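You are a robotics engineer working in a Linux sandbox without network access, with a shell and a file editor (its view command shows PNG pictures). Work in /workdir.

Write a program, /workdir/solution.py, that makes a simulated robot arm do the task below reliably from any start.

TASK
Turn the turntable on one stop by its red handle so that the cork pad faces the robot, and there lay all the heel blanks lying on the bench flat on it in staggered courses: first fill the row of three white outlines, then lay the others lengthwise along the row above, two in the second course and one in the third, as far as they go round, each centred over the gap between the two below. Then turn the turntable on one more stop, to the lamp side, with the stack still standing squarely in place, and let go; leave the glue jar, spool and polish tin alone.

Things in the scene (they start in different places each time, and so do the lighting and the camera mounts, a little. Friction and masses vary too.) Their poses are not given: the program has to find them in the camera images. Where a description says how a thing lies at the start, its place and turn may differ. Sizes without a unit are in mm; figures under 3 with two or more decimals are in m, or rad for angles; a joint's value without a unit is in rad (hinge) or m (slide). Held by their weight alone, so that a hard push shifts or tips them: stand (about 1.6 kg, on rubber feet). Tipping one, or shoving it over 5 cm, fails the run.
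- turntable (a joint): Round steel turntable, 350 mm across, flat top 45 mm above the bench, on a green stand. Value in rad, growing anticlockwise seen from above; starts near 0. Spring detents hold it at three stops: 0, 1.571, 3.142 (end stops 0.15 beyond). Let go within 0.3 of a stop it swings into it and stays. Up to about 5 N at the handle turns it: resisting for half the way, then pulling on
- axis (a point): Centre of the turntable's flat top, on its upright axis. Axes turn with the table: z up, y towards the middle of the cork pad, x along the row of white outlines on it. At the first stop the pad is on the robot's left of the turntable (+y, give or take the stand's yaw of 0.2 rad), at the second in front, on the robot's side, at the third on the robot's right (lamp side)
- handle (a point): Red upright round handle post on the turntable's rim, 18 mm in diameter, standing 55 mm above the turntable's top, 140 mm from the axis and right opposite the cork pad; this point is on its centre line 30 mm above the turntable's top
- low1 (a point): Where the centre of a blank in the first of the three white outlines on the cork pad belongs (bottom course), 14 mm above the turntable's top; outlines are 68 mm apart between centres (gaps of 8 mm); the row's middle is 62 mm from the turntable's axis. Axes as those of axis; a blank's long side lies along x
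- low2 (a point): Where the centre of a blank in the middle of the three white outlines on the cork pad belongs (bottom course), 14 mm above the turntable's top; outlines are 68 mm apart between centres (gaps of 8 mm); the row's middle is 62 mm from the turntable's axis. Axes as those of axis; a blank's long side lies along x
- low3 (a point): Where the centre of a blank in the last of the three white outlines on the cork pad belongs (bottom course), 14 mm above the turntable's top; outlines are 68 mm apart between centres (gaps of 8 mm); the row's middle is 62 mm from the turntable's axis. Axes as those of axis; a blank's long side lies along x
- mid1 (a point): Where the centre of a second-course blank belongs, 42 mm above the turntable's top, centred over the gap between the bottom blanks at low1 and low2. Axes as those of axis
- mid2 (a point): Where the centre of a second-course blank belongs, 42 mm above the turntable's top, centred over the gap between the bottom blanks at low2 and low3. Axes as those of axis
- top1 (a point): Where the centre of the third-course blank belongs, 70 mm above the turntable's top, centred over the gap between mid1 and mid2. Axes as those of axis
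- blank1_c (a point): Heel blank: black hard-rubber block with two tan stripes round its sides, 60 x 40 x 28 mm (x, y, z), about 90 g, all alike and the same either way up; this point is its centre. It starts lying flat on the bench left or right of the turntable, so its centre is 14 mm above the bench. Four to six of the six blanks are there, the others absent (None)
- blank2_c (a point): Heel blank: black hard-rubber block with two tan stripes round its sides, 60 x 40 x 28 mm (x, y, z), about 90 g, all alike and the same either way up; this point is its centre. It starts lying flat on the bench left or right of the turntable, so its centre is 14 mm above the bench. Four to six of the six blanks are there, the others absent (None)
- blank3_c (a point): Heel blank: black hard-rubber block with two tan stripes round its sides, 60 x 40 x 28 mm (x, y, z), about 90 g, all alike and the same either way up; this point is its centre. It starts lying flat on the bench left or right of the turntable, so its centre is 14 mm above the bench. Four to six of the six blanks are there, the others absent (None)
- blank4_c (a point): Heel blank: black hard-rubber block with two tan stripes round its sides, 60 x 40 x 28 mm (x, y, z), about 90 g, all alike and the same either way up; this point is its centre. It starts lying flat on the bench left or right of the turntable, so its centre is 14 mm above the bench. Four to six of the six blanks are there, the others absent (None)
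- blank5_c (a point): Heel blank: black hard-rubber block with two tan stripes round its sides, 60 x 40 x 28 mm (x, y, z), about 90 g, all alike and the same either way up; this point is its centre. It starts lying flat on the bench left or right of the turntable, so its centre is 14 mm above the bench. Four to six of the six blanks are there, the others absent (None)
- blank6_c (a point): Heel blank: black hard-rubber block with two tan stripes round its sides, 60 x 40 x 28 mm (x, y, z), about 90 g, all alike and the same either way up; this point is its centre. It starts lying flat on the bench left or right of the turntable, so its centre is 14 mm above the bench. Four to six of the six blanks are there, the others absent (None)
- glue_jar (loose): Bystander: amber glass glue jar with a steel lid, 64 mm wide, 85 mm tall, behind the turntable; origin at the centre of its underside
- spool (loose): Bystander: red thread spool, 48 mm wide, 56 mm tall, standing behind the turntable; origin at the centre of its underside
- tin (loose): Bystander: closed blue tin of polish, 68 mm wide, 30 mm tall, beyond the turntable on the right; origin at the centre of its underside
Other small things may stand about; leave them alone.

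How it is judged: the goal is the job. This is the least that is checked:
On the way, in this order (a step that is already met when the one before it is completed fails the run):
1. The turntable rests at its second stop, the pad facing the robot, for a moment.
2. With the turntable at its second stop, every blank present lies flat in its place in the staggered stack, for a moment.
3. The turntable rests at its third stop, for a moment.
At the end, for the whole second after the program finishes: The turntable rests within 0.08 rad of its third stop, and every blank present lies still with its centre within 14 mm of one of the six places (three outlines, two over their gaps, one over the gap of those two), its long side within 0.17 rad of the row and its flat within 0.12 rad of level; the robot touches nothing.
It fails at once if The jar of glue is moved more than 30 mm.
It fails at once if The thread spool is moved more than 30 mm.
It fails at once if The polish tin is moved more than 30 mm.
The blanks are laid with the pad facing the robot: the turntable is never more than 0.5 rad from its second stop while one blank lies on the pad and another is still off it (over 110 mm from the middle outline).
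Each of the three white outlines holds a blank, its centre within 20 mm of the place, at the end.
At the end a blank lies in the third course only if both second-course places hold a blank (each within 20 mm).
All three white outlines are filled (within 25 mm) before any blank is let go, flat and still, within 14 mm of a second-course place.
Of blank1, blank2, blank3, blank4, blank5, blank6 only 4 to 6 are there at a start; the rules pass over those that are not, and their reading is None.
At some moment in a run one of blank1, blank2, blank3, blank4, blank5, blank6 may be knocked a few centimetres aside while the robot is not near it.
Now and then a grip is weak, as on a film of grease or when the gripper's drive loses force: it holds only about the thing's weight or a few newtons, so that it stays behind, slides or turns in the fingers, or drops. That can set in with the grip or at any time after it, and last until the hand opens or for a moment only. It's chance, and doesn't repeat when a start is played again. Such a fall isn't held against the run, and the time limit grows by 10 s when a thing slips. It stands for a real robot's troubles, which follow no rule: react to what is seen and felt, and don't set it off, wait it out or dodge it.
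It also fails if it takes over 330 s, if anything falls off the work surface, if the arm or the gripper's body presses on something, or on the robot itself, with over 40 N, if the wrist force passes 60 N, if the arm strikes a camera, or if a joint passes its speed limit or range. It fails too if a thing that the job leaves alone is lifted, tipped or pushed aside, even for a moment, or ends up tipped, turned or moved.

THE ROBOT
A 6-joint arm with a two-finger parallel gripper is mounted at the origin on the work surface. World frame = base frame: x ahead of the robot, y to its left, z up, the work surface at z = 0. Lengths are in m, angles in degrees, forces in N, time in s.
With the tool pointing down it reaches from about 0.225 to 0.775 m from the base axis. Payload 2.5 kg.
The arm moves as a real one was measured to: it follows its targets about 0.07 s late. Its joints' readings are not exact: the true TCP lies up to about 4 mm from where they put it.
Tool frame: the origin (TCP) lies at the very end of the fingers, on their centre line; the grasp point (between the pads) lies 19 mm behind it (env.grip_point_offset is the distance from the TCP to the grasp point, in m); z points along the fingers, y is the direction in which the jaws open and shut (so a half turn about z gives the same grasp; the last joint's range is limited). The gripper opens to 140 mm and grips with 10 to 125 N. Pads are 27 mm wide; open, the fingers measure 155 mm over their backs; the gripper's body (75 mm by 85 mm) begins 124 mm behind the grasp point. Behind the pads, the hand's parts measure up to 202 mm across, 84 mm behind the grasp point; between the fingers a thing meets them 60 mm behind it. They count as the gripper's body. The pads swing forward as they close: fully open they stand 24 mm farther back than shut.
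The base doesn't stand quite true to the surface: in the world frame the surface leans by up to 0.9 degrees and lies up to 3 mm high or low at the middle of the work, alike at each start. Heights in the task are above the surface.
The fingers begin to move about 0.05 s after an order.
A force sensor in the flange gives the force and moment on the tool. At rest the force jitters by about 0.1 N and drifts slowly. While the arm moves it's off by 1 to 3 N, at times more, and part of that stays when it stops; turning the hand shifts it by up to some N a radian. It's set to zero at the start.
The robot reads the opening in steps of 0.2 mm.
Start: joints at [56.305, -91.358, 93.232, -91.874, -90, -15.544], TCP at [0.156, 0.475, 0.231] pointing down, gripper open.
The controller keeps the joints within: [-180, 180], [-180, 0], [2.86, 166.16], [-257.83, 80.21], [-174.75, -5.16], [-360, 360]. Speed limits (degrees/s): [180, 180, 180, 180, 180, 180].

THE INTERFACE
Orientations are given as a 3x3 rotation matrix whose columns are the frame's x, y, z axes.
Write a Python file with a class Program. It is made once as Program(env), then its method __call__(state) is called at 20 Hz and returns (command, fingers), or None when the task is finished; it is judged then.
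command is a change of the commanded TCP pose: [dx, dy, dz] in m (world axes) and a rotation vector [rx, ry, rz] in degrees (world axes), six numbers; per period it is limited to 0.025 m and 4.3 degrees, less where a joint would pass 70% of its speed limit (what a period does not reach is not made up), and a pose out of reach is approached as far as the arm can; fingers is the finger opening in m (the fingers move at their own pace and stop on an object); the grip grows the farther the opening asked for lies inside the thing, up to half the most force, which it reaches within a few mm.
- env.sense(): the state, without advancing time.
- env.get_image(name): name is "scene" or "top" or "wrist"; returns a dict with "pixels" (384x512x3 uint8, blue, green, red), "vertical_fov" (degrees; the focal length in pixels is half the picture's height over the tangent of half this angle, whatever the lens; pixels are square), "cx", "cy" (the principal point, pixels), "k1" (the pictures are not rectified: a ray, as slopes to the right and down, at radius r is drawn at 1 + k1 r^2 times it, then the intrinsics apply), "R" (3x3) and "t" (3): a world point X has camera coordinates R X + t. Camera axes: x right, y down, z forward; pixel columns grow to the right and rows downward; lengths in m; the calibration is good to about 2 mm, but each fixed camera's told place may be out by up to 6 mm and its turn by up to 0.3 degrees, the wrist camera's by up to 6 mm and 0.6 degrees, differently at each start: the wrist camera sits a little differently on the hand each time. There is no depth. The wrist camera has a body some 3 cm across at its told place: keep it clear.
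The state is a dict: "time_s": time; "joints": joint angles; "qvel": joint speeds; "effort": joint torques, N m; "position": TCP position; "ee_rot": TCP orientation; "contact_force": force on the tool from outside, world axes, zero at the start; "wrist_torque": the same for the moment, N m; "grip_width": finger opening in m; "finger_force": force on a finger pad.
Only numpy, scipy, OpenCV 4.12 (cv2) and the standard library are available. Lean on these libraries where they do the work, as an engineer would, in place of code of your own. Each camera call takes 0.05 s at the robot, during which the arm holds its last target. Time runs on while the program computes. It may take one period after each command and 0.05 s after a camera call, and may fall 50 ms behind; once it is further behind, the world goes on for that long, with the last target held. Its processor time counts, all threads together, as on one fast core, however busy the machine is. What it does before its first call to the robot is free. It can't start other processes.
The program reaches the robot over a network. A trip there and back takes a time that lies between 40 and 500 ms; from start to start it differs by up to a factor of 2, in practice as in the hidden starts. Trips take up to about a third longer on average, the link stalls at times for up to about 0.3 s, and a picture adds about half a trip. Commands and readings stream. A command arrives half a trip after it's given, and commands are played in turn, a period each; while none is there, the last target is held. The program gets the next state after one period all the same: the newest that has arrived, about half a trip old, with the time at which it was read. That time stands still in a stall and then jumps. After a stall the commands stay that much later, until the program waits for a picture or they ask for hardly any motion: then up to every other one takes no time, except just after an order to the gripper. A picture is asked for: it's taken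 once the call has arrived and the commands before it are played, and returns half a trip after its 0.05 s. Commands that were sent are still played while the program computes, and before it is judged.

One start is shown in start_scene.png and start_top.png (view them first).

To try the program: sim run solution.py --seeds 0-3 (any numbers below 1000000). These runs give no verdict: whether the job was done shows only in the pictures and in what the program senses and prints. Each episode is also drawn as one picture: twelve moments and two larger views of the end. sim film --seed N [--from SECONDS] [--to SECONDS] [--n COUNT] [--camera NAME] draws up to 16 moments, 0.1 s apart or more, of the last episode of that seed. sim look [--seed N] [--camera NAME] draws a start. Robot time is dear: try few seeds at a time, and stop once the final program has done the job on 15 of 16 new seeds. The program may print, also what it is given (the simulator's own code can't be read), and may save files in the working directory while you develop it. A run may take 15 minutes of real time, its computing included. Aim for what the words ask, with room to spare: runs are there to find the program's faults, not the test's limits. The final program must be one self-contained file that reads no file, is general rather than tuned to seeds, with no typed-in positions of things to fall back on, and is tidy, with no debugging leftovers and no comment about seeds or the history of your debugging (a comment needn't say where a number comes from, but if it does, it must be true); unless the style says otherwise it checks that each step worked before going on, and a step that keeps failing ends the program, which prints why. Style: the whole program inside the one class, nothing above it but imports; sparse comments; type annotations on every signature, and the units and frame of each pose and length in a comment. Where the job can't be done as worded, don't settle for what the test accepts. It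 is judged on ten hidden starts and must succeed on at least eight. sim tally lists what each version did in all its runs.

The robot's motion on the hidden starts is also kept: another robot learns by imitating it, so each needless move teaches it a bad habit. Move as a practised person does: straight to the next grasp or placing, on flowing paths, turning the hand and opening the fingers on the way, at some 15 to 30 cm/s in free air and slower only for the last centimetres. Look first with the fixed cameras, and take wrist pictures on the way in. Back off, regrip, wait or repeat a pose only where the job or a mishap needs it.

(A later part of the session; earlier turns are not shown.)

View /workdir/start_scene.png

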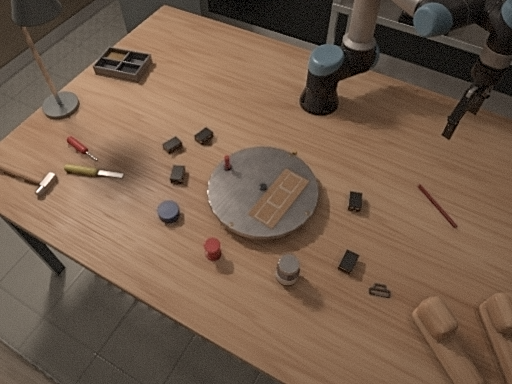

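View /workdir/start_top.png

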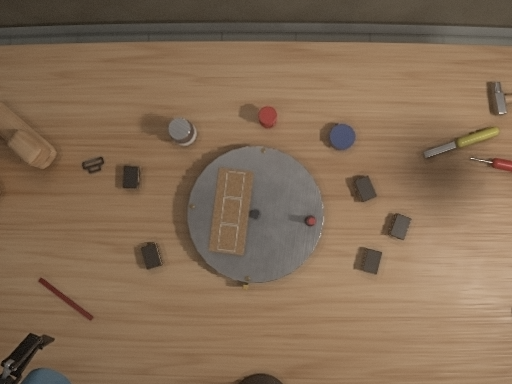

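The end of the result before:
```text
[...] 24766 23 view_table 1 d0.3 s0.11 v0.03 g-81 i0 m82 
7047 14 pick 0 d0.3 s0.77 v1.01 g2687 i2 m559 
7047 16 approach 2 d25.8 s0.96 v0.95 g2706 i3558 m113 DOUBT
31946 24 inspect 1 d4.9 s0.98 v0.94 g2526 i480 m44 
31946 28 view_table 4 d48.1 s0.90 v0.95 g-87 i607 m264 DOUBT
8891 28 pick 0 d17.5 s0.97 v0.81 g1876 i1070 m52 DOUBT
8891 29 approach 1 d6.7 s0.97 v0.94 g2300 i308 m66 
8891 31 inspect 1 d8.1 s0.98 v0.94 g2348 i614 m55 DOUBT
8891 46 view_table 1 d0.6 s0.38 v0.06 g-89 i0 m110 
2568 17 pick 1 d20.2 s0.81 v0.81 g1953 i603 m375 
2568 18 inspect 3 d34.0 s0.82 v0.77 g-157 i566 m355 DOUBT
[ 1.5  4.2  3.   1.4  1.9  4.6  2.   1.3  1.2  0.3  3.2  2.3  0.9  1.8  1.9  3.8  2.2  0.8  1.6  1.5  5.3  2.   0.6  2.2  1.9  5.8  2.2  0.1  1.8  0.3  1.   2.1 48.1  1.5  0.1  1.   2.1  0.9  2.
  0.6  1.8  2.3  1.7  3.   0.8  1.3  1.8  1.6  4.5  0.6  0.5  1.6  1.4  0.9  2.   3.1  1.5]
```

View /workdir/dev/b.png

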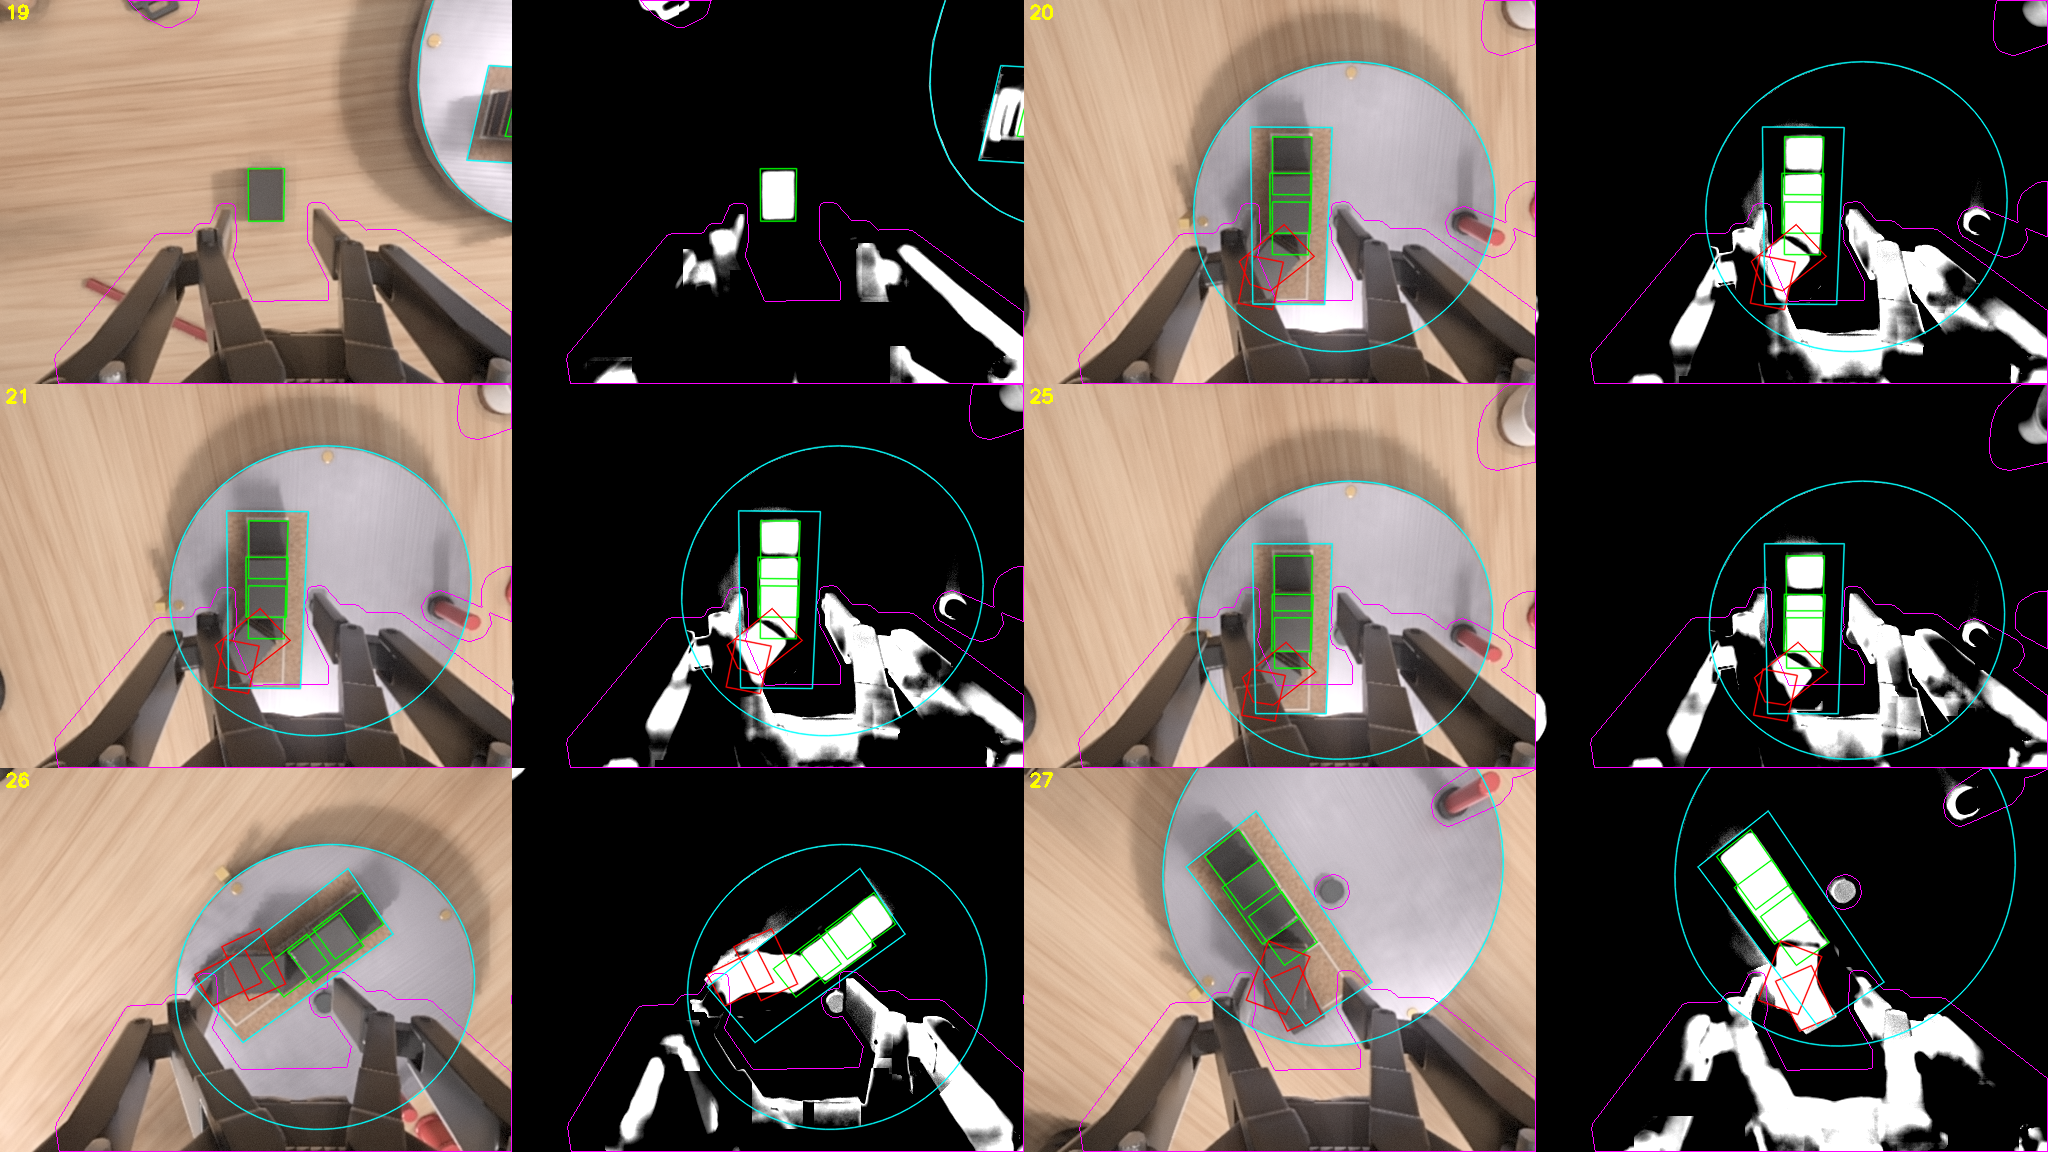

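```bash
cd /workdir && cat -n solution.py | sed -n 1,520p
```

```bash
cd /workdir && cat -n solution.py | sed -n 520,1100p
```

```bash
cd /workdir && cat dev/rec.py dev/mis.py dev/mB.py dev/ed.py dev/replay.py; sim tally
```

```text
     1	from itertools import product
     2	from types import SimpleNamespace as Record
     3	from typing import Any, Callable, Generator, Optional, Sequence
     4	
     5	import cv2
     6	import numpy as np
     7	from scipy import ndimage
     8	from scipy.optimize import least_squares
     9	from scipy.spatial import cKDTree
    10	from scipy.spatial.transform import Rotation
    11	
    12	
    13	class Program:
    14	    """Turns the pad to the robot, stacks the heel blanks on it and turns it on to the lamp side.
    15	
    16	    Lengths are in m and angles in rad. Unless a comment says otherwise, points and 4x4 poses are in
    17	    the bench frame: the base frame tilted so that the bench is z = 0. A posture is [x, y, z, yaw,
    18	    tilt, roll] of the TCP in that frame; at zero angles the tool points down with its x axis ahead.
    19	    A table pose is [x, y, bearing]: the turntable's axis and the direction from it to the pad.
    20	    """
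    21	
    22	    Steps = Generator[tuple[np.ndarray, float], None, Any]
    23	    Test = Callable[[], bool]
    24	
    25	    class Stuck(Exception):
    26	        """A step keeps failing."""
    27	
    28	    class Blank:
    29	        def __init__(self, pose: np.ndarray, sure: bool = True, close_up: bool = False) -> None:
    30	            self.pose = pose  # of its centre; m, bench frame
    31	            self.sure = sure  # the pose explains the pictures well
    32	            self.close_up = close_up  # measured in the latest wrist picture
    33	
    34	    PERIOD = 0.05  # s
    35	    BENCH_LEAN = (-0.0141, -0.0021, 0.0)  # rotation vector; rad, base frame, measured by touch
    36	    BENCH_ORIGIN = (0.0, 0.0, 0.0009)  # m, base frame, measured by touch
    37	
    38	    # m, blank frame
    39	    SIZE = np.array([0.060, 0.040, 0.028])
    40	    CORNERS = np.array(list(product((-0.5, 0.5), repeat=3))) * SIZE
    41	    # Pitch, roll and how readily it is believed: flat, on its side, on its end, leaning either way.
    42	    RESTS = ((0.0, 0.0, 1.0), (0.0, np.pi / 2, 0.95), (np.pi / 2, 0.0, 0.9), (0.0, 0.75, 0.85), (0.0, -0.75, 0.85))
    43	
    44	    # m, table frame: origin on the bench under the axis, y towards the pad, x along the row
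    45	    TABLE_TOP, TABLE_RADIUS, HANDLE_RADIUS, ROW = 0.045, 0.175, 0.140, 0.062
    46	    PAD_HALF = np.array([0.108, 0.045])
    47	    SLOTS = ((-0.068, 0), (0.0, 0), (0.068, 0), (-0.034, 1), (0.034, 1), (0.0, 2))  # x, course
    48	    NEEDS = ((), (), (), (0, 1, 2), (0, 1, 2), (3, 4))  # the slots to be filled before each
    49	
    50	    # m, tool frame
    51	    FINGER_WIDTH, FINGER_THICKNESS = 0.027, 0.0075
    52	    TIP_LIFT = 0.006  # fingertips above the underside of a gripped blank
    53	    SQUEEZE = 0.0012  # a light grip, so that a blank slides in the fingers before it presses hard
    54	    HANDLE_GRIP = 0.0175  # lighter still, so that the post can slide along the pads
    55	    ROOMY = 0.0045  # enough room on both sides of a finger
    56	
    57	    FAST, NEAR, SLOW, CREEP = 0.28, 0.16, 0.08, 0.007  # m/s
    58	    TURN_RATE = 1.33  # rad/s
    59	    TIP_OVER = 0.96  # rad of hand tilt that lets a standing blank fall flat
    60	
    61	    def __init__(self, env: Any) -> None:
    62	        self.env = env
    63	        self.base_from_bench = self.pose(self.BENCH_ORIGIN, Rotation.from_rotvec(self.BENCH_LEAN).as_matrix())
    64	        self.bench_from_base = np.linalg.inv(self.base_from_bench)
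    65	        self.state: dict = {}
    66	        self.posture = np.zeros(6)  # as commanded
    67	        self.opening = 0.14  # m, as commanded
    68	        self.mount = np.eye(4)  # the wrist camera's told pose; m, tool frame
    69	        self.mount_fix = np.zeros(4)  # its correction: x, y, z (m, tool frame) and a turn about the upright
    70	        self.clues: list[np.ndarray] = []  # weighted linear equations in the table's axis and that correction
    71	        self.camera_shift = {"top": np.zeros(3), "scene": np.zeros(3)}  # corrections of the told places
    72	        self.table = np.zeros(3)
    73	        self.bystanders: list[np.ndarray] = []  # points covering the top of each
    74	        self.blanks: list[Program.Blank] = []  # those whose place is known; not the one in the hand
    75	        self.count = 0
    76	        self.snags: list[np.ndarray] = []  # points where the fingers met something unseen
    77	        self.recent: list[Record] = []  # marked pictures taken since the last touch
    78	        self.last_askew = False
    79	        self.job = self.run()
    80	
    81	    def __call__(self, state: dict) -> Optional[tuple[np.ndarray, float]]:
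    82	        self.state = state
    83	        try:
    84	            return next(self.job, None)
    85	        except self.Stuck as why:
    86	            print(f"Stopped: {why}.")
    87	            return None
    88	
    89	    # ---------------------------------------------------------------- the job
    90	
    91	    def run(self) -> Steps:
    92	        self.posture = self.sensed_posture()
    93	        self.survey()
    94	        overview = self.table
    95	        self.start_calibration(overview, (yield from self.view_table(free_height=True)))
    96	        second_stop = self.table[2] + np.pi / 2
    97	        yield from self.turn_to_robot(second_stop)
    98	        for _ in range(5):
    99	            yield from self.build_stack()
   100	            if not (yield from self.stack_stands()):
   101	                continue
   102	            yield from self.turn_to(second_stop + np.pi / 2)
   103	            if len(self.filled()) == self.count:
   104	                print(f"Done: {self.count} blanks stacked and the turntable at its third stop.")
   105	                return
   106	            print("The stack has shifted; turning it back to mend it.")
   107	            yield from self.turn_to(second_stop)
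   108	        raise self.Stuck("the stack does not stay in place")
   109	
   110	    def turn_to_robot(self, stop: float) -> Steps:
   111	        for _ in range(3):
   112	            if (yield from self.swing_handle(stop)):
   113	                sight = self.fit_table(self.look("wrist"), self.table)
   114	                yield from self.let_go(0.055)
   115	                if sight is not None and abs(sight.table[2] - stop) < 0.06:
   116	                    self.calibrate(sight, holding_handle=True)
   117	                    return
   118	            self.calibrate((yield from self.view_table()))
   119	            if abs(self.table[2] - stop) < 0.06:
   120	                return
   121	        raise self.Stuck("the turntable does not reach its second stop")
   122	
   123	    def turn_to(self, stop: float) -> Steps:
   124	        for _ in range(3):
   125	            if (yield from self.swing_handle(stop)):
   126	                yield from self.let_go(0.055)
   127	            yield from self.stack_stands()
   128	            if abs(self.table[2] - stop) < 0.06:
   129	                return
   130	        raise self.Stuck("the turntable does not reach its next stop")
   131	
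   132	    def swing_handle(self, stop: float) -> Steps:
   133	        """Grips the handle and leads it round until the pad has the given bearing."""
   134	        def at_handle(bearing: float, height: float) -> np.ndarray:
   135	            xy = self.table[:2] - self.HANDLE_RADIUS * np.array([np.cos(bearing), np.sin(bearing)])
   136	            return np.r_[xy, self.TABLE_TOP + height, bearing, 0.0, 0.0]
   137	
   138	        start, grip_height = self.table[2], 0.019  # m above the turntable's top
   139	        route = [(at_handle(start, 0.07), self.FAST), (at_handle(start, grip_height), self.NEAR)]
   140	        if not (yield from self.move(route, self.bump_guard())):
   141	            yield from self.back_off()
   142	            return False
   143	        self.opening = self.HANDLE_GRIP
   144	        yield from self.wait(1.0, self.shut)
   145	        duration = 0.5 + max(abs(stop - start) * self.HANDLE_RADIUS / self.NEAR, 0.5)
   146	        for share in self.progress(self.ticks(duration), duration, 0.5):
   147	            yield self.step(at_handle(start + share * (stop - start), grip_height))
   148	        self.move_table(np.r_[self.table[:2], stop])
   149	        return True
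   150	
   151	    def view_table(self, free_height: bool = False) -> Steps:
   152	        """Looks at the pad from near the handle, and updates the table pose."""
   153	        yield from self.travel(self.on_table([0.0, -0.078, 0.0])[:2], self.table[2], 0.06, floor=0.165)
   154	        for _ in range(3):
   155	            view = self.look("wrist")
   156	            sight = (self.fit_table(view, self.table, free_height)
   157	                     or self.fit_table(view, self.scan_bearing(view, self.table), free_height))
   158	            if sight is not None:
   159	                self.move_table(sight.table)
   160	                return sight
   161	        raise self.Stuck("the wrist camera cannot make out the turntable")
   162	
   163	    def stack_stands(self) -> Steps:
   164	        sight = yield from self.view_table()
   165	        self.mark_blanks(sight.view)
   166	        self.refresh(sight.view, self.count)
   167	        return len(self.filled()) == self.count
   168	
   169	    def build_stack(self) -> Steps:
   170	        tries, best = 0, len(self.filled())
   171	        while len(self.filled()) < self.count:
   172	            tries += 1
   173	            if tries > 20 or self.state["time_s"] > 310:
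   174	                raise self.Stuck(f"no headway with {len(self.filled())} of {self.count} blanks laid")
   175	            if len(self.blanks) < self.count:
   176	                yield from self.search()
   177	                continue
   178	            plan = yield from self.approach(self.choose())
   179	            held = None if plan is None else (yield from self.pick(plan))
   180	            if held is not None and not (yield from self.lay(held)):
   181	                yield from self.set_down(held)
   182	            if len(self.filled()) > best:
   183	                tries, best = 0, len(self.filled())
   184	
   185	    def approach(self, plan: Record) -> Steps:
   186	        """Flies over a blank; gives the plan as corrected by the wrist camera, if it still holds."""
   187	        if not (self.recent and self.ready(plan)):
   188	            yield from self.travel(plan.grip[:2], plan.grip[3], max(plan.opening, 0.062), floor=plan.grip[2] + 0.08)
   189	            self.refresh(self.observe("wrist"), self.count)
   190	            if len(self.blanks) < self.count or len(self.filled()) == self.count:
   191	                return None
   192	            plan = self.choose()
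   193	        return plan if self.ready(plan) else None
   194	
   195	    def ready(self, plan: Record) -> bool:
   196	        offset = plan.grip - self.posture
   197	        return plan.blank.close_up and plan.margin > 0.0015 and np.hypot(*offset[:2]) < 0.05 and abs(offset[3]) < 0.5
   198	
   199	    def pick(self, plan: Record) -> Steps:
   200	        """Grips the planned blank; gives what is known of it in the hand, or None."""
   201	        blank, grip = plan.blank, plan.grip
   202	        self.blanks.remove(blank)
   203	        self.opening = plan.opening
   204	        if not (yield from self.move(self.way_down(plan), self.bump_guard())):
   205	            print("The fingers met something on the way down.")
   206	            tips = [(-self.tip_setback(plan.opening), 0.007, plan.opening / 2, plan.opening / 2 + self.FINGER_THICKNESS)]
   207	            self.snags += [self.apply(self.hand(self.posture), self.loft(tips, side)) for side in (-1, 1)]
   208	            yield from self.back_off()
   209	            return None
   210	        self.opening = plan.width - self.SQUEEZE
   211	        yield from self.wait(0.1)
   212	        self.refresh(self.observe("top"), self.count - 1)
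   213	        yield from self.wait(0.6, self.shut)
   214	        as_planned = abs(self.state["grip_width"] - plan.width) < 0.002 and not self.empty_handed()
   215	        if not as_planned:
   216	            self.opening = self.SIZE[2] - 2 * self.SQUEEZE
   217	            yield from self.wait(0.6)
   218	            if not self.empty_handed():
   219	                # The pads give about 1 mm for 20 N.
   220	                self.opening = self.state["grip_width"] + self.state["finger_force"] / 20e3 - self.SQUEEZE
   221	                yield from self.wait(0.3)
   222	        if self.empty_handed():
   223	            print("The fingers closed on nothing.")
   224	            yield from self.let_go(plan.opening)
   225	            return None
   226	        if as_planned and plan.slot is not None and not self.open_slots(plan.axis):
   227	            print("The stack needs mending first.")
   228	            self.blanks.append(blank)
   229	            yield from self.let_go(plan.opening)
   230	            return None
   231	        self.snags = []
   232	        pose = np.linalg.inv(self.hand(grip)) @ blank.pose  # m, tool frame
   233	        return Record(pose=pose, axis=plan.axis, slot=plan.slot if as_planned else None)
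   234	
   235	    def way_down(self, plan: Record) -> list[tuple[np.ndarray, float]]:
   236	        """The route to a grip; in a tight or doubtful one the fingertips creep past the edges they might hit."""
   237	        def at(z: float) -> np.ndarray:
   238	            return np.r_[plan.grip[:2], max(z, plan.grip[2]), plan.grip[3:]]
   239	
   240	        top, points = self.corners(plan.blank.pose)[:, 2].max(), self.obstacles()
   241	        points = points[np.linalg.norm(points[:, :2] - plan.grip[:2], axis=1) < plan.opening / 2 + 0.025]
   242	        route = [(at(points[:, 2].max(initial=max(top, self.TABLE_TOP)) + 0.012), self.FAST)]
   243	        if plan.blank.sure and plan.margin >= self.ROOMY:
   244	            return route + [(plan.grip, self.NEAR)]
   245	        edges = np.r_[top, points[:, 2] if plan.margin < self.ROOMY else []]
   246	        if not plan.blank.sure and plan.grip[2] > self.TABLE_TOP:  # A heap may hold more than is made out.
   247	            courses = self.TABLE_TOP + self.SIZE[2] * np.arange(1, 4)
   248	            edges = np.r_[edges, courses[(courses > plan.grip[2]) & (courses < route[0][0][2] + 0.02)]]
   249	            route = [(at(max(route[0][0][2], edges.max() + 0.01)), self.FAST)]
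   250	        for edge in np.unique(np.round(edges / 0.003))[::-1] * 0.003 - self.tip_setback(plan.opening):
   251	            if edge + 0.004 < route[-1][0][2]:
   252	                route.append((at(edge + 0.004), self.SLOW))
   253	            route.append((at(edge - 0.004), self.CREEP))
   254	        return route + [(plan.grip, self.SLOW / 2)]
   255	
   256	    def lay(self, held: Record) -> Steps:
   257	        """Carries the held blank to the stack; False if it has to go to the bench instead."""
< truncated lines 258-299 >
...elf, held: Record) -> bool:
   300	        """Measures table, stack and held blank in one wrist picture; False if the blank sits askew."""
   301	        view = self.observe("wrist", held.pose)
   302	        expected, to_tool = view.hand @ held.pose, np.linalg.inv(view.hand)
   303	        level, free = (self.fit_blank([view], expected, self.blanks, free=axes, passes=1) for axes in ((0, 1), (0, 1, 2)))
   304	        drift, slide = ((to_tool @ fit.pose - held.pose)[:3, 3] for fit in (level, free))  # m, tool frame
   305	        # A blank that sinks in the fingers both looks smaller and seems to drift towards the camera.
   306	        sag = min(slide[2] - 0.003, drift[0] * abs(self.mount[2, 3] / self.mount[0, 3]))
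   307	        square = free.score > 0.6 and abs(slide[0]) < 0.012 and abs(slide[2]) < 0.025
   308	        if square and sag > 0.004:
   309	            print(f"The blank has slid {sag * 1000:.0f} mm in the fingers.")
   310	            held.pose[:3, 3] += [slide[0], slide[1], sag]
   311	        elif square and free.score > 0.8:
   312	            held.pose[:3, 3] += drift
   313	        # If a blank gripped afresh looks just as wrong, the picture is at fault.
   314	        self.last_askew = not square and not self.last_askew
   315	        view.known &= ~self.silhouettes(view, [self.corners(view.hand @ held.pose)], 0.004 if square else 0.02)
   316	        self.refresh(view, self.count - 1)
   317	        return not self.last_askew
   318	
   319	    def set_down(self, held: Record) -> Steps:
   320	        """Puts the held blank on a free patch of bench, tipping it over if it is not flat."""
   321	        print("Putting the blank on the bench to take it afresh.")
   322	        tilt = self.TIP_OVER if abs(held.pose[0, 2]) > 0.75 else 0.0
   323	        xy = self.free_patch(tilt)
   324	        yaw = np.pi if tilt else self.nearest_yaw(self.posture[3])
   325	        if not (yield from self.travel(xy, yaw, self.opening, self.cruise_height(xy) + 0.02, self.empty_handed)):
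   326	            return
   327	        goal = np.r_[xy, 0.0, yaw, tilt, 0.0]
   328	        depth = -self.corners(self.hand(goal) @ held.pose)[:, 2].min()
   329	        goal[2] = max(depth, self.FINGER_WIDTH / 2 * np.sin(tilt)) + 0.002
   330	        above = goal + [0, 0, 0.05, 0, 0, 0]
   331	        if tilt:
   332	            yield from self.move([(above, self.FAST)])
   333	        yield from self.move([(above, self.FAST), (goal, self.SLOW)], self.bump_guard())
   334	        yield from self.let_go(self.opening + 0.02)
   335	        if tilt:
   336	            yield from self.move([(above, self.FAST), (np.r_[xy, 0.09, yaw, 0.0, 0.0], self.FAST)])
   337	        else:
   338	            self.blanks.append(self.Blank(self.hand(goal) @ held.pose, sure=False))
   339	
   340	    def let_go(self, opening: float) -> Steps:
   341	        self.opening, self.recent = opening, []
   342	        yield from self.wait(0.2)
   343	
   344	    def search(self) -> Steps:
   345	        """Finds missing blanks: from where the hand is, then at the stack, then with the arm aside."""
   346	        yield from self.travel(self.posture[:2], self.posture[3], max(self.opening, 0.062), self.posture[2])
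   347	        yield from self.wait(0.25)
   348	        self.recent = []
   349	        if self.look_for_blanks() or (self.find_blank([self.observe("scene")]) and len(self.blanks) == self.count):
   350	            return
   351	        across = self.table[2] + np.pi / 2
   352	        # xy, yaw, z: both sides of the stack, then clear of the top camera's view on either side of the bench
   353	        for xy, yaw, z in ((self.on_table([0.07, self.ROW + 0.07, 0.0])[:2], across, 0.17),
   354	                           (self.on_table([0.07, self.ROW - 0.08, 0.0])[:2], across, 0.17),
   355	                           (np.array([0.33, -0.38]), np.pi, 0.2), (np.array([0.33, 0.38]), np.pi, 0.2)):
   356	            yield from self.travel(xy, self.nearest_yaw(yaw), self.opening, z)
   357	            if self.look_for_blanks():
   358	                return
   359	
   360	    def look_for_blanks(self) -> bool:
   361	        for name in ("wrist", "top"):
   362	            self.refresh(self.observe(name), self.count)
   363	            if len(self.blanks) == self.count:
   364	                return True
   365	        return False
   366	
   367	    # ---------------------------------------------------------------- planning
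   368	
   369	    def slot_pose(self, slot: int) -> np.ndarray:
   370	        x, course = self.SLOTS[slot]
   371	        centre = [x, self.ROW, self.TABLE_TOP + (course + 0.5) * self.SIZE[2]]  # m, table frame
   372	        return self.table_frame(self.table) @ self.pose(centre, np.eye(3))
   373	
   374	    def filled(self) -> dict[int, Blank]:
   375	        """The blanks that lie properly in the stack, by slot."""
   376	        stack: dict[int, Program.Blank] = {}
   377	        for slot, needs in enumerate(self.NEEDS):
   378	            if all(n in stack for n in needs):
   379	                place = self.slot_pose(slot)
   380	                stack.update((slot, blank) for blank in self.blanks if blank.sure and self.alike(blank.pose, place))
   381	        return stack
   382	
   383	    def vacant(self, moving: Optional[Blank] = None) -> list[int]:
   384	        """The empty slots whose turn it is."""
   385	        stack = [slot for slot, blank in self.filled().items() if blank is not moving]
   386	        return [slot for slot, needs in enumerate(self.NEEDS) if slot not in stack and set(needs) <= set(stack)]
   387	
   388	    def open_slots(self, axis: int, moving: Optional[Blank] = None) -> list[int]:
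   389	        """The vacant slots with room for a blank gripped across the given axis of its own."""
   390	        points, slots = self.obstacles(moving), []
   391	        for slot in self.vacant(moving):
   392	            place = self.slot_pose(slot)
   393	            local = self.apply(np.linalg.inv(place), points)
   394	            in_way = (np.abs(local[:, :2]) < self.SIZE[:2] / 2 + 0.001).all(1) & (local[:, 2] > 0)
   395	            room = self.clearance(self.grip_posture(place, axis), self.SIZE[axis] + 0.014, points)
   396	            if not in_way.any() and room > 0.002:
   397	                slots.append(slot)
   398	        return slots
   399	
   400	    def choose(self) -> Record:
   401	        """The best next grasp, with its slot (None if the blank must go by way of the bench)."""
   402	        laid = self.filled().values()
   403	        loose = [blank for blank in self.blanks if blank not in laid]
   404	        plans = [plan for blank in loose for plan in self.plans_for(blank)]
   405	        if not any(plan.margin > 0.0015 or not plan.blank.close_up for plan in plans):
   406	            # A stray blank is wedged against the stack: its neighbour has to come out.
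   407	            plans = [plan for blank in laid for plan in self.plans_for(blank) if plan.margin > 0.0015]
   408	            for plan in plans:
   409	                plan.slot = None
   410	                plan.cost = min(np.linalg.norm(plan.grip[:3] - b.pose[:3, 3]) for b in loose) - plan.margin
   411	            plans = [plan for plan in plans if plan.cost < 0.12]
   412	        if not plans:
   413	            raise self.Stuck("there is no room for the fingers at any remaining blank")
   414	        return plans[int(np.argmin([plan.cost for plan in plans]))]
   415	
   416	    def plans_for(self, blank: Blank) -> list[Record]:
   417	        """Both grasps of a blank, each with a cost: m of travel, and penalties that outweigh it."""
   418	        centre, points, plans = blank.pose[:3, 3], self.obstacles(blank), []
   419	        flat = self.flat(blank.pose)
   420	        for axis in () if self.covered(blank) else np.flatnonzero(np.abs(blank.pose[2, :3]) < 0.3):
   421	            plan = self.grasp(blank, axis, points)
   422	            plan.grip[3] = self.nearest_yaw(plan.grip[3])
   423	            slots = self.open_slots(axis, blank) if flat else []
   424	            ways = [np.linalg.norm(self.slot_pose(slot)[:3, 3] - centre) + 0.2 * (slot == 4)
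   425	                    + 0.2 * (slot == 1 and axis == 0) for slot in slots]
   426	            plan.slot = slots[int(np.argmin(ways))] if slots else None
   427	            plan.cost = (np.linalg.norm(centre[:2] - self.posture[:2]) + 2.0 * (not slots) + 1.0 * (axis == 2)
   428	                         + 0.1 * abs(plan.grip[3] - self.posture[3]))
   429	            if plan.margin < self.ROOMY:
   430	                plan.cost += 5.0 + 1000 * (self.ROOMY - plan.margin)
   431	            if centre[2] > self.TABLE_TOP:
   432	                plan.cost -= 3.0 + 10 * centre[2]
   433	            if axis == 0 and flat:
   434	                # Held by its ends a blank needs a slot without neighbours, so one that is hemmed in goes first.
   435	                hemmed_in = self.grasp(blank, 1, self.obstacles(fixed_only=True)).margin < self.ROOMY
   436	                plan.cost += -1.0 if hemmed_in and slots else 0.6
   437	            plans.append(plan)
   438	        return plans
   439	
   440	    def covered(self, blank: Blank) -> bool:
   441	        return any(other.pose[2, 3] > blank.pose[2, 3] + 0.02 and self.overlap(other.pose, blank.pose) > 0.1
   442	                   for other in self.blanks)
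   443	
   444	    def grasp(self, blank: Blank, axis: int, points: np.ndarray) -> Record:
   445	        """The grasp across an axis that leaves most room round the fingers; off centre if need be."""
   446	        middle, width = self.grip_posture(blank.pose, axis), self.SIZE[axis]
   447	        near = points[np.abs(points[:, :2] - middle[:2]).max(1) < 0.12]
   448	        best = Record(blank=blank, axis=axis, grip=middle, width=width, opening=width, margin=-1.0)
   449	        for shift in (0.0, 0.004, -0.004, 0.008, -0.008):
   450	            grip = middle + shift * np.r_[np.cos(middle[3]), np.sin(middle[3]), 0, 0, 0, 0]
   451	            for gap in np.arange(0.011 if blank.sure else 0.015, max(best.margin, 0.0005), -0.001):
   452	                margin = min(gap, self.clearance(grip, width + 2 * gap, near)) if gap > best.margin else 0.0
   453	                if margin > best.margin:
   454	                    best.grip, best.margin, best.opening = grip, margin, width + 2 * gap
   455	            if best.margin >= self.ROOMY:
   456	                break
   457	        return best
   458	
   459	    def grip_posture(self, pose: np.ndarray, axis: int) -> np.ndarray:
   460	        z = self.corners(pose)[:, 2].min() + self.TIP_LIFT
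   461	        yaw = np.arctan2(pose[1, axis], pose[0, axis]) + np.pi / 2 - self.mount_fix[3]
   462	        return np.r_[pose[:2, 3], z, yaw, 0.0, 0.0]
   463	
   464	    def inspection_spot(self, held: Record) -> tuple[np.ndarray, float]:
   465	        """The xy and yaw, on the way in, from which the wrist camera sees the whole row past the fingers."""
   466	        place, middle, options = self.slot_pose(held.slot), self.slot_pose(1)[:2, 3], []
   467	        for yaw, side in product(self.equivalent_yaws(self.grip_posture(place, held.axis)[3]), (-1, 1)):
   468	            row = [0.092, side * 0.05]  # the row's middle; m, tool frame
   469	            xy = middle - self.hand(np.r_[0, 0, 0, yaw, 0, 0])[:2, :2] @ row
   470	            seconds = (max(np.linalg.norm(xy - self.posture[:2]) / self.FAST, abs(yaw - self.posture[3]) / self.TURN_RATE)
   471	                       + (np.linalg.norm(xy - self.posture[:2]) + 2 * np.linalg.norm(place[:2, 3] - xy)) / self.FAST)
   472	            options.append((seconds, len(options), xy, yaw))
   473	        return min(options)[2:]
   474	
   475	    @staticmethod
   476	    def equivalent_yaws(yaw: float) -> np.ndarray:
   477	        """The yaws that give the same grasp and suit the last joint's range."""
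   478	        options = yaw % np.pi + np.pi * np.arange(-1, 2)
   479	        return options[(options > -1.0) & (options < 5.1)]
   480	
   481	    def nearest_yaw(self, yaw: float) -> float:
   482	        options = self.equivalent_yaws(yaw)
   483	        return float(options[np.abs(options - self.posture[3]).argmin()])
   484	
   485	    def rim(self, inset: float = 0.0, spacing: float = 0.1) -> np.ndarray:
   486	        """Points round the turntable's top, spaced by an angle; m, table frame."""
   487	        around, radius = np.arange(0, 2 * np.pi, spacing), self.TABLE_RADIUS - inset
   488	        return np.c_[radius * np.cos(around), radius * np.sin(around), np.full(len(around), self.TABLE_TOP)]
   489	
   490	    def posts(self) -> list[np.ndarray]:
   491	        """Points covering the tops of the hub and the handle."""
   492	        disc = np.mgrid[-1:1:11j, -1:1:11j].reshape(2, -1).T
   493	        disc = disc[np.hypot(*disc.T) <= 1]
   494	        parts = ((0.0, 0.014, 0.055), (-self.HANDLE_RADIUS, 0.016, 0.100))  # y, radius, z; m, table frame
   495	        return [self.on_table(np.c_[disc * radius + [0, y], np.full(len(disc), z)]) for y, radius, z in parts]
   496	
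   497	    def obstacles(self, moving: Optional[Blank] = None, fixed_only: bool = False) -> np.ndarray:
   498	        """Points covering the tops of everything that stands on the bench."""
   499	        clouds = [self.on_table(self.rim(inset, 0.02)) for inset in np.arange(0, 0.04, 0.006)]
   500	        shares = np.mgrid[0:1:13j, 0:1:13j].reshape(2, -1).T
   501	        for blank in () if fixed_only else self.blanks:
   502	            if blank is not moving:
   503	                clouds += [face[0] + shares @ (face[1:3] - face[0]) for face in self.top(blank.pose).reshape(-1, 4, 3)]
   504	        return np.vstack(clouds + self.posts() + self.bystanders + self.snags)
   505	
   506	    def clearance(self, posture: np.ndarray, opening: float, points: np.ndarray) -> float:
   507	        """The horizontal room between the upright hand and the obstacle points."""
   508	        x, y, z = self.apply(np.linalg.inv(self.hand(posture)), points).T
   509	        # Height above the fingertips, half depth, inner and outer half span; m, tool frame.
   510	        parts = ((-0.003, self.FINGER_WIDTH / 2, opening / 2, opening / 2 + self.FINGER_THICKNESS),
   511	                 (0.052, 0.020, 0.0, opening / 2 + 0.036), (0.080, 0.022, 0.0, 0.064 + 0.27 * opening))
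   512	        room = 0.1
   513	        for height, depth, inner, outer in parts:
   514	            dx, dy = np.abs(x[-z > height]) - depth, np.abs(y[-z > height])
   515	            gaps = np.hypot(np.maximum(dx, 0), np.maximum(np.maximum(dy - outer, inner - dy), 0))
   516	            room = gaps.min(initial=room)
   517	        return room
   518	
   519	    def cruise_height(self, xy: np.ndarray) -> float:
   520	        """The TCP height that clears everything along the straight way to xy."""
```

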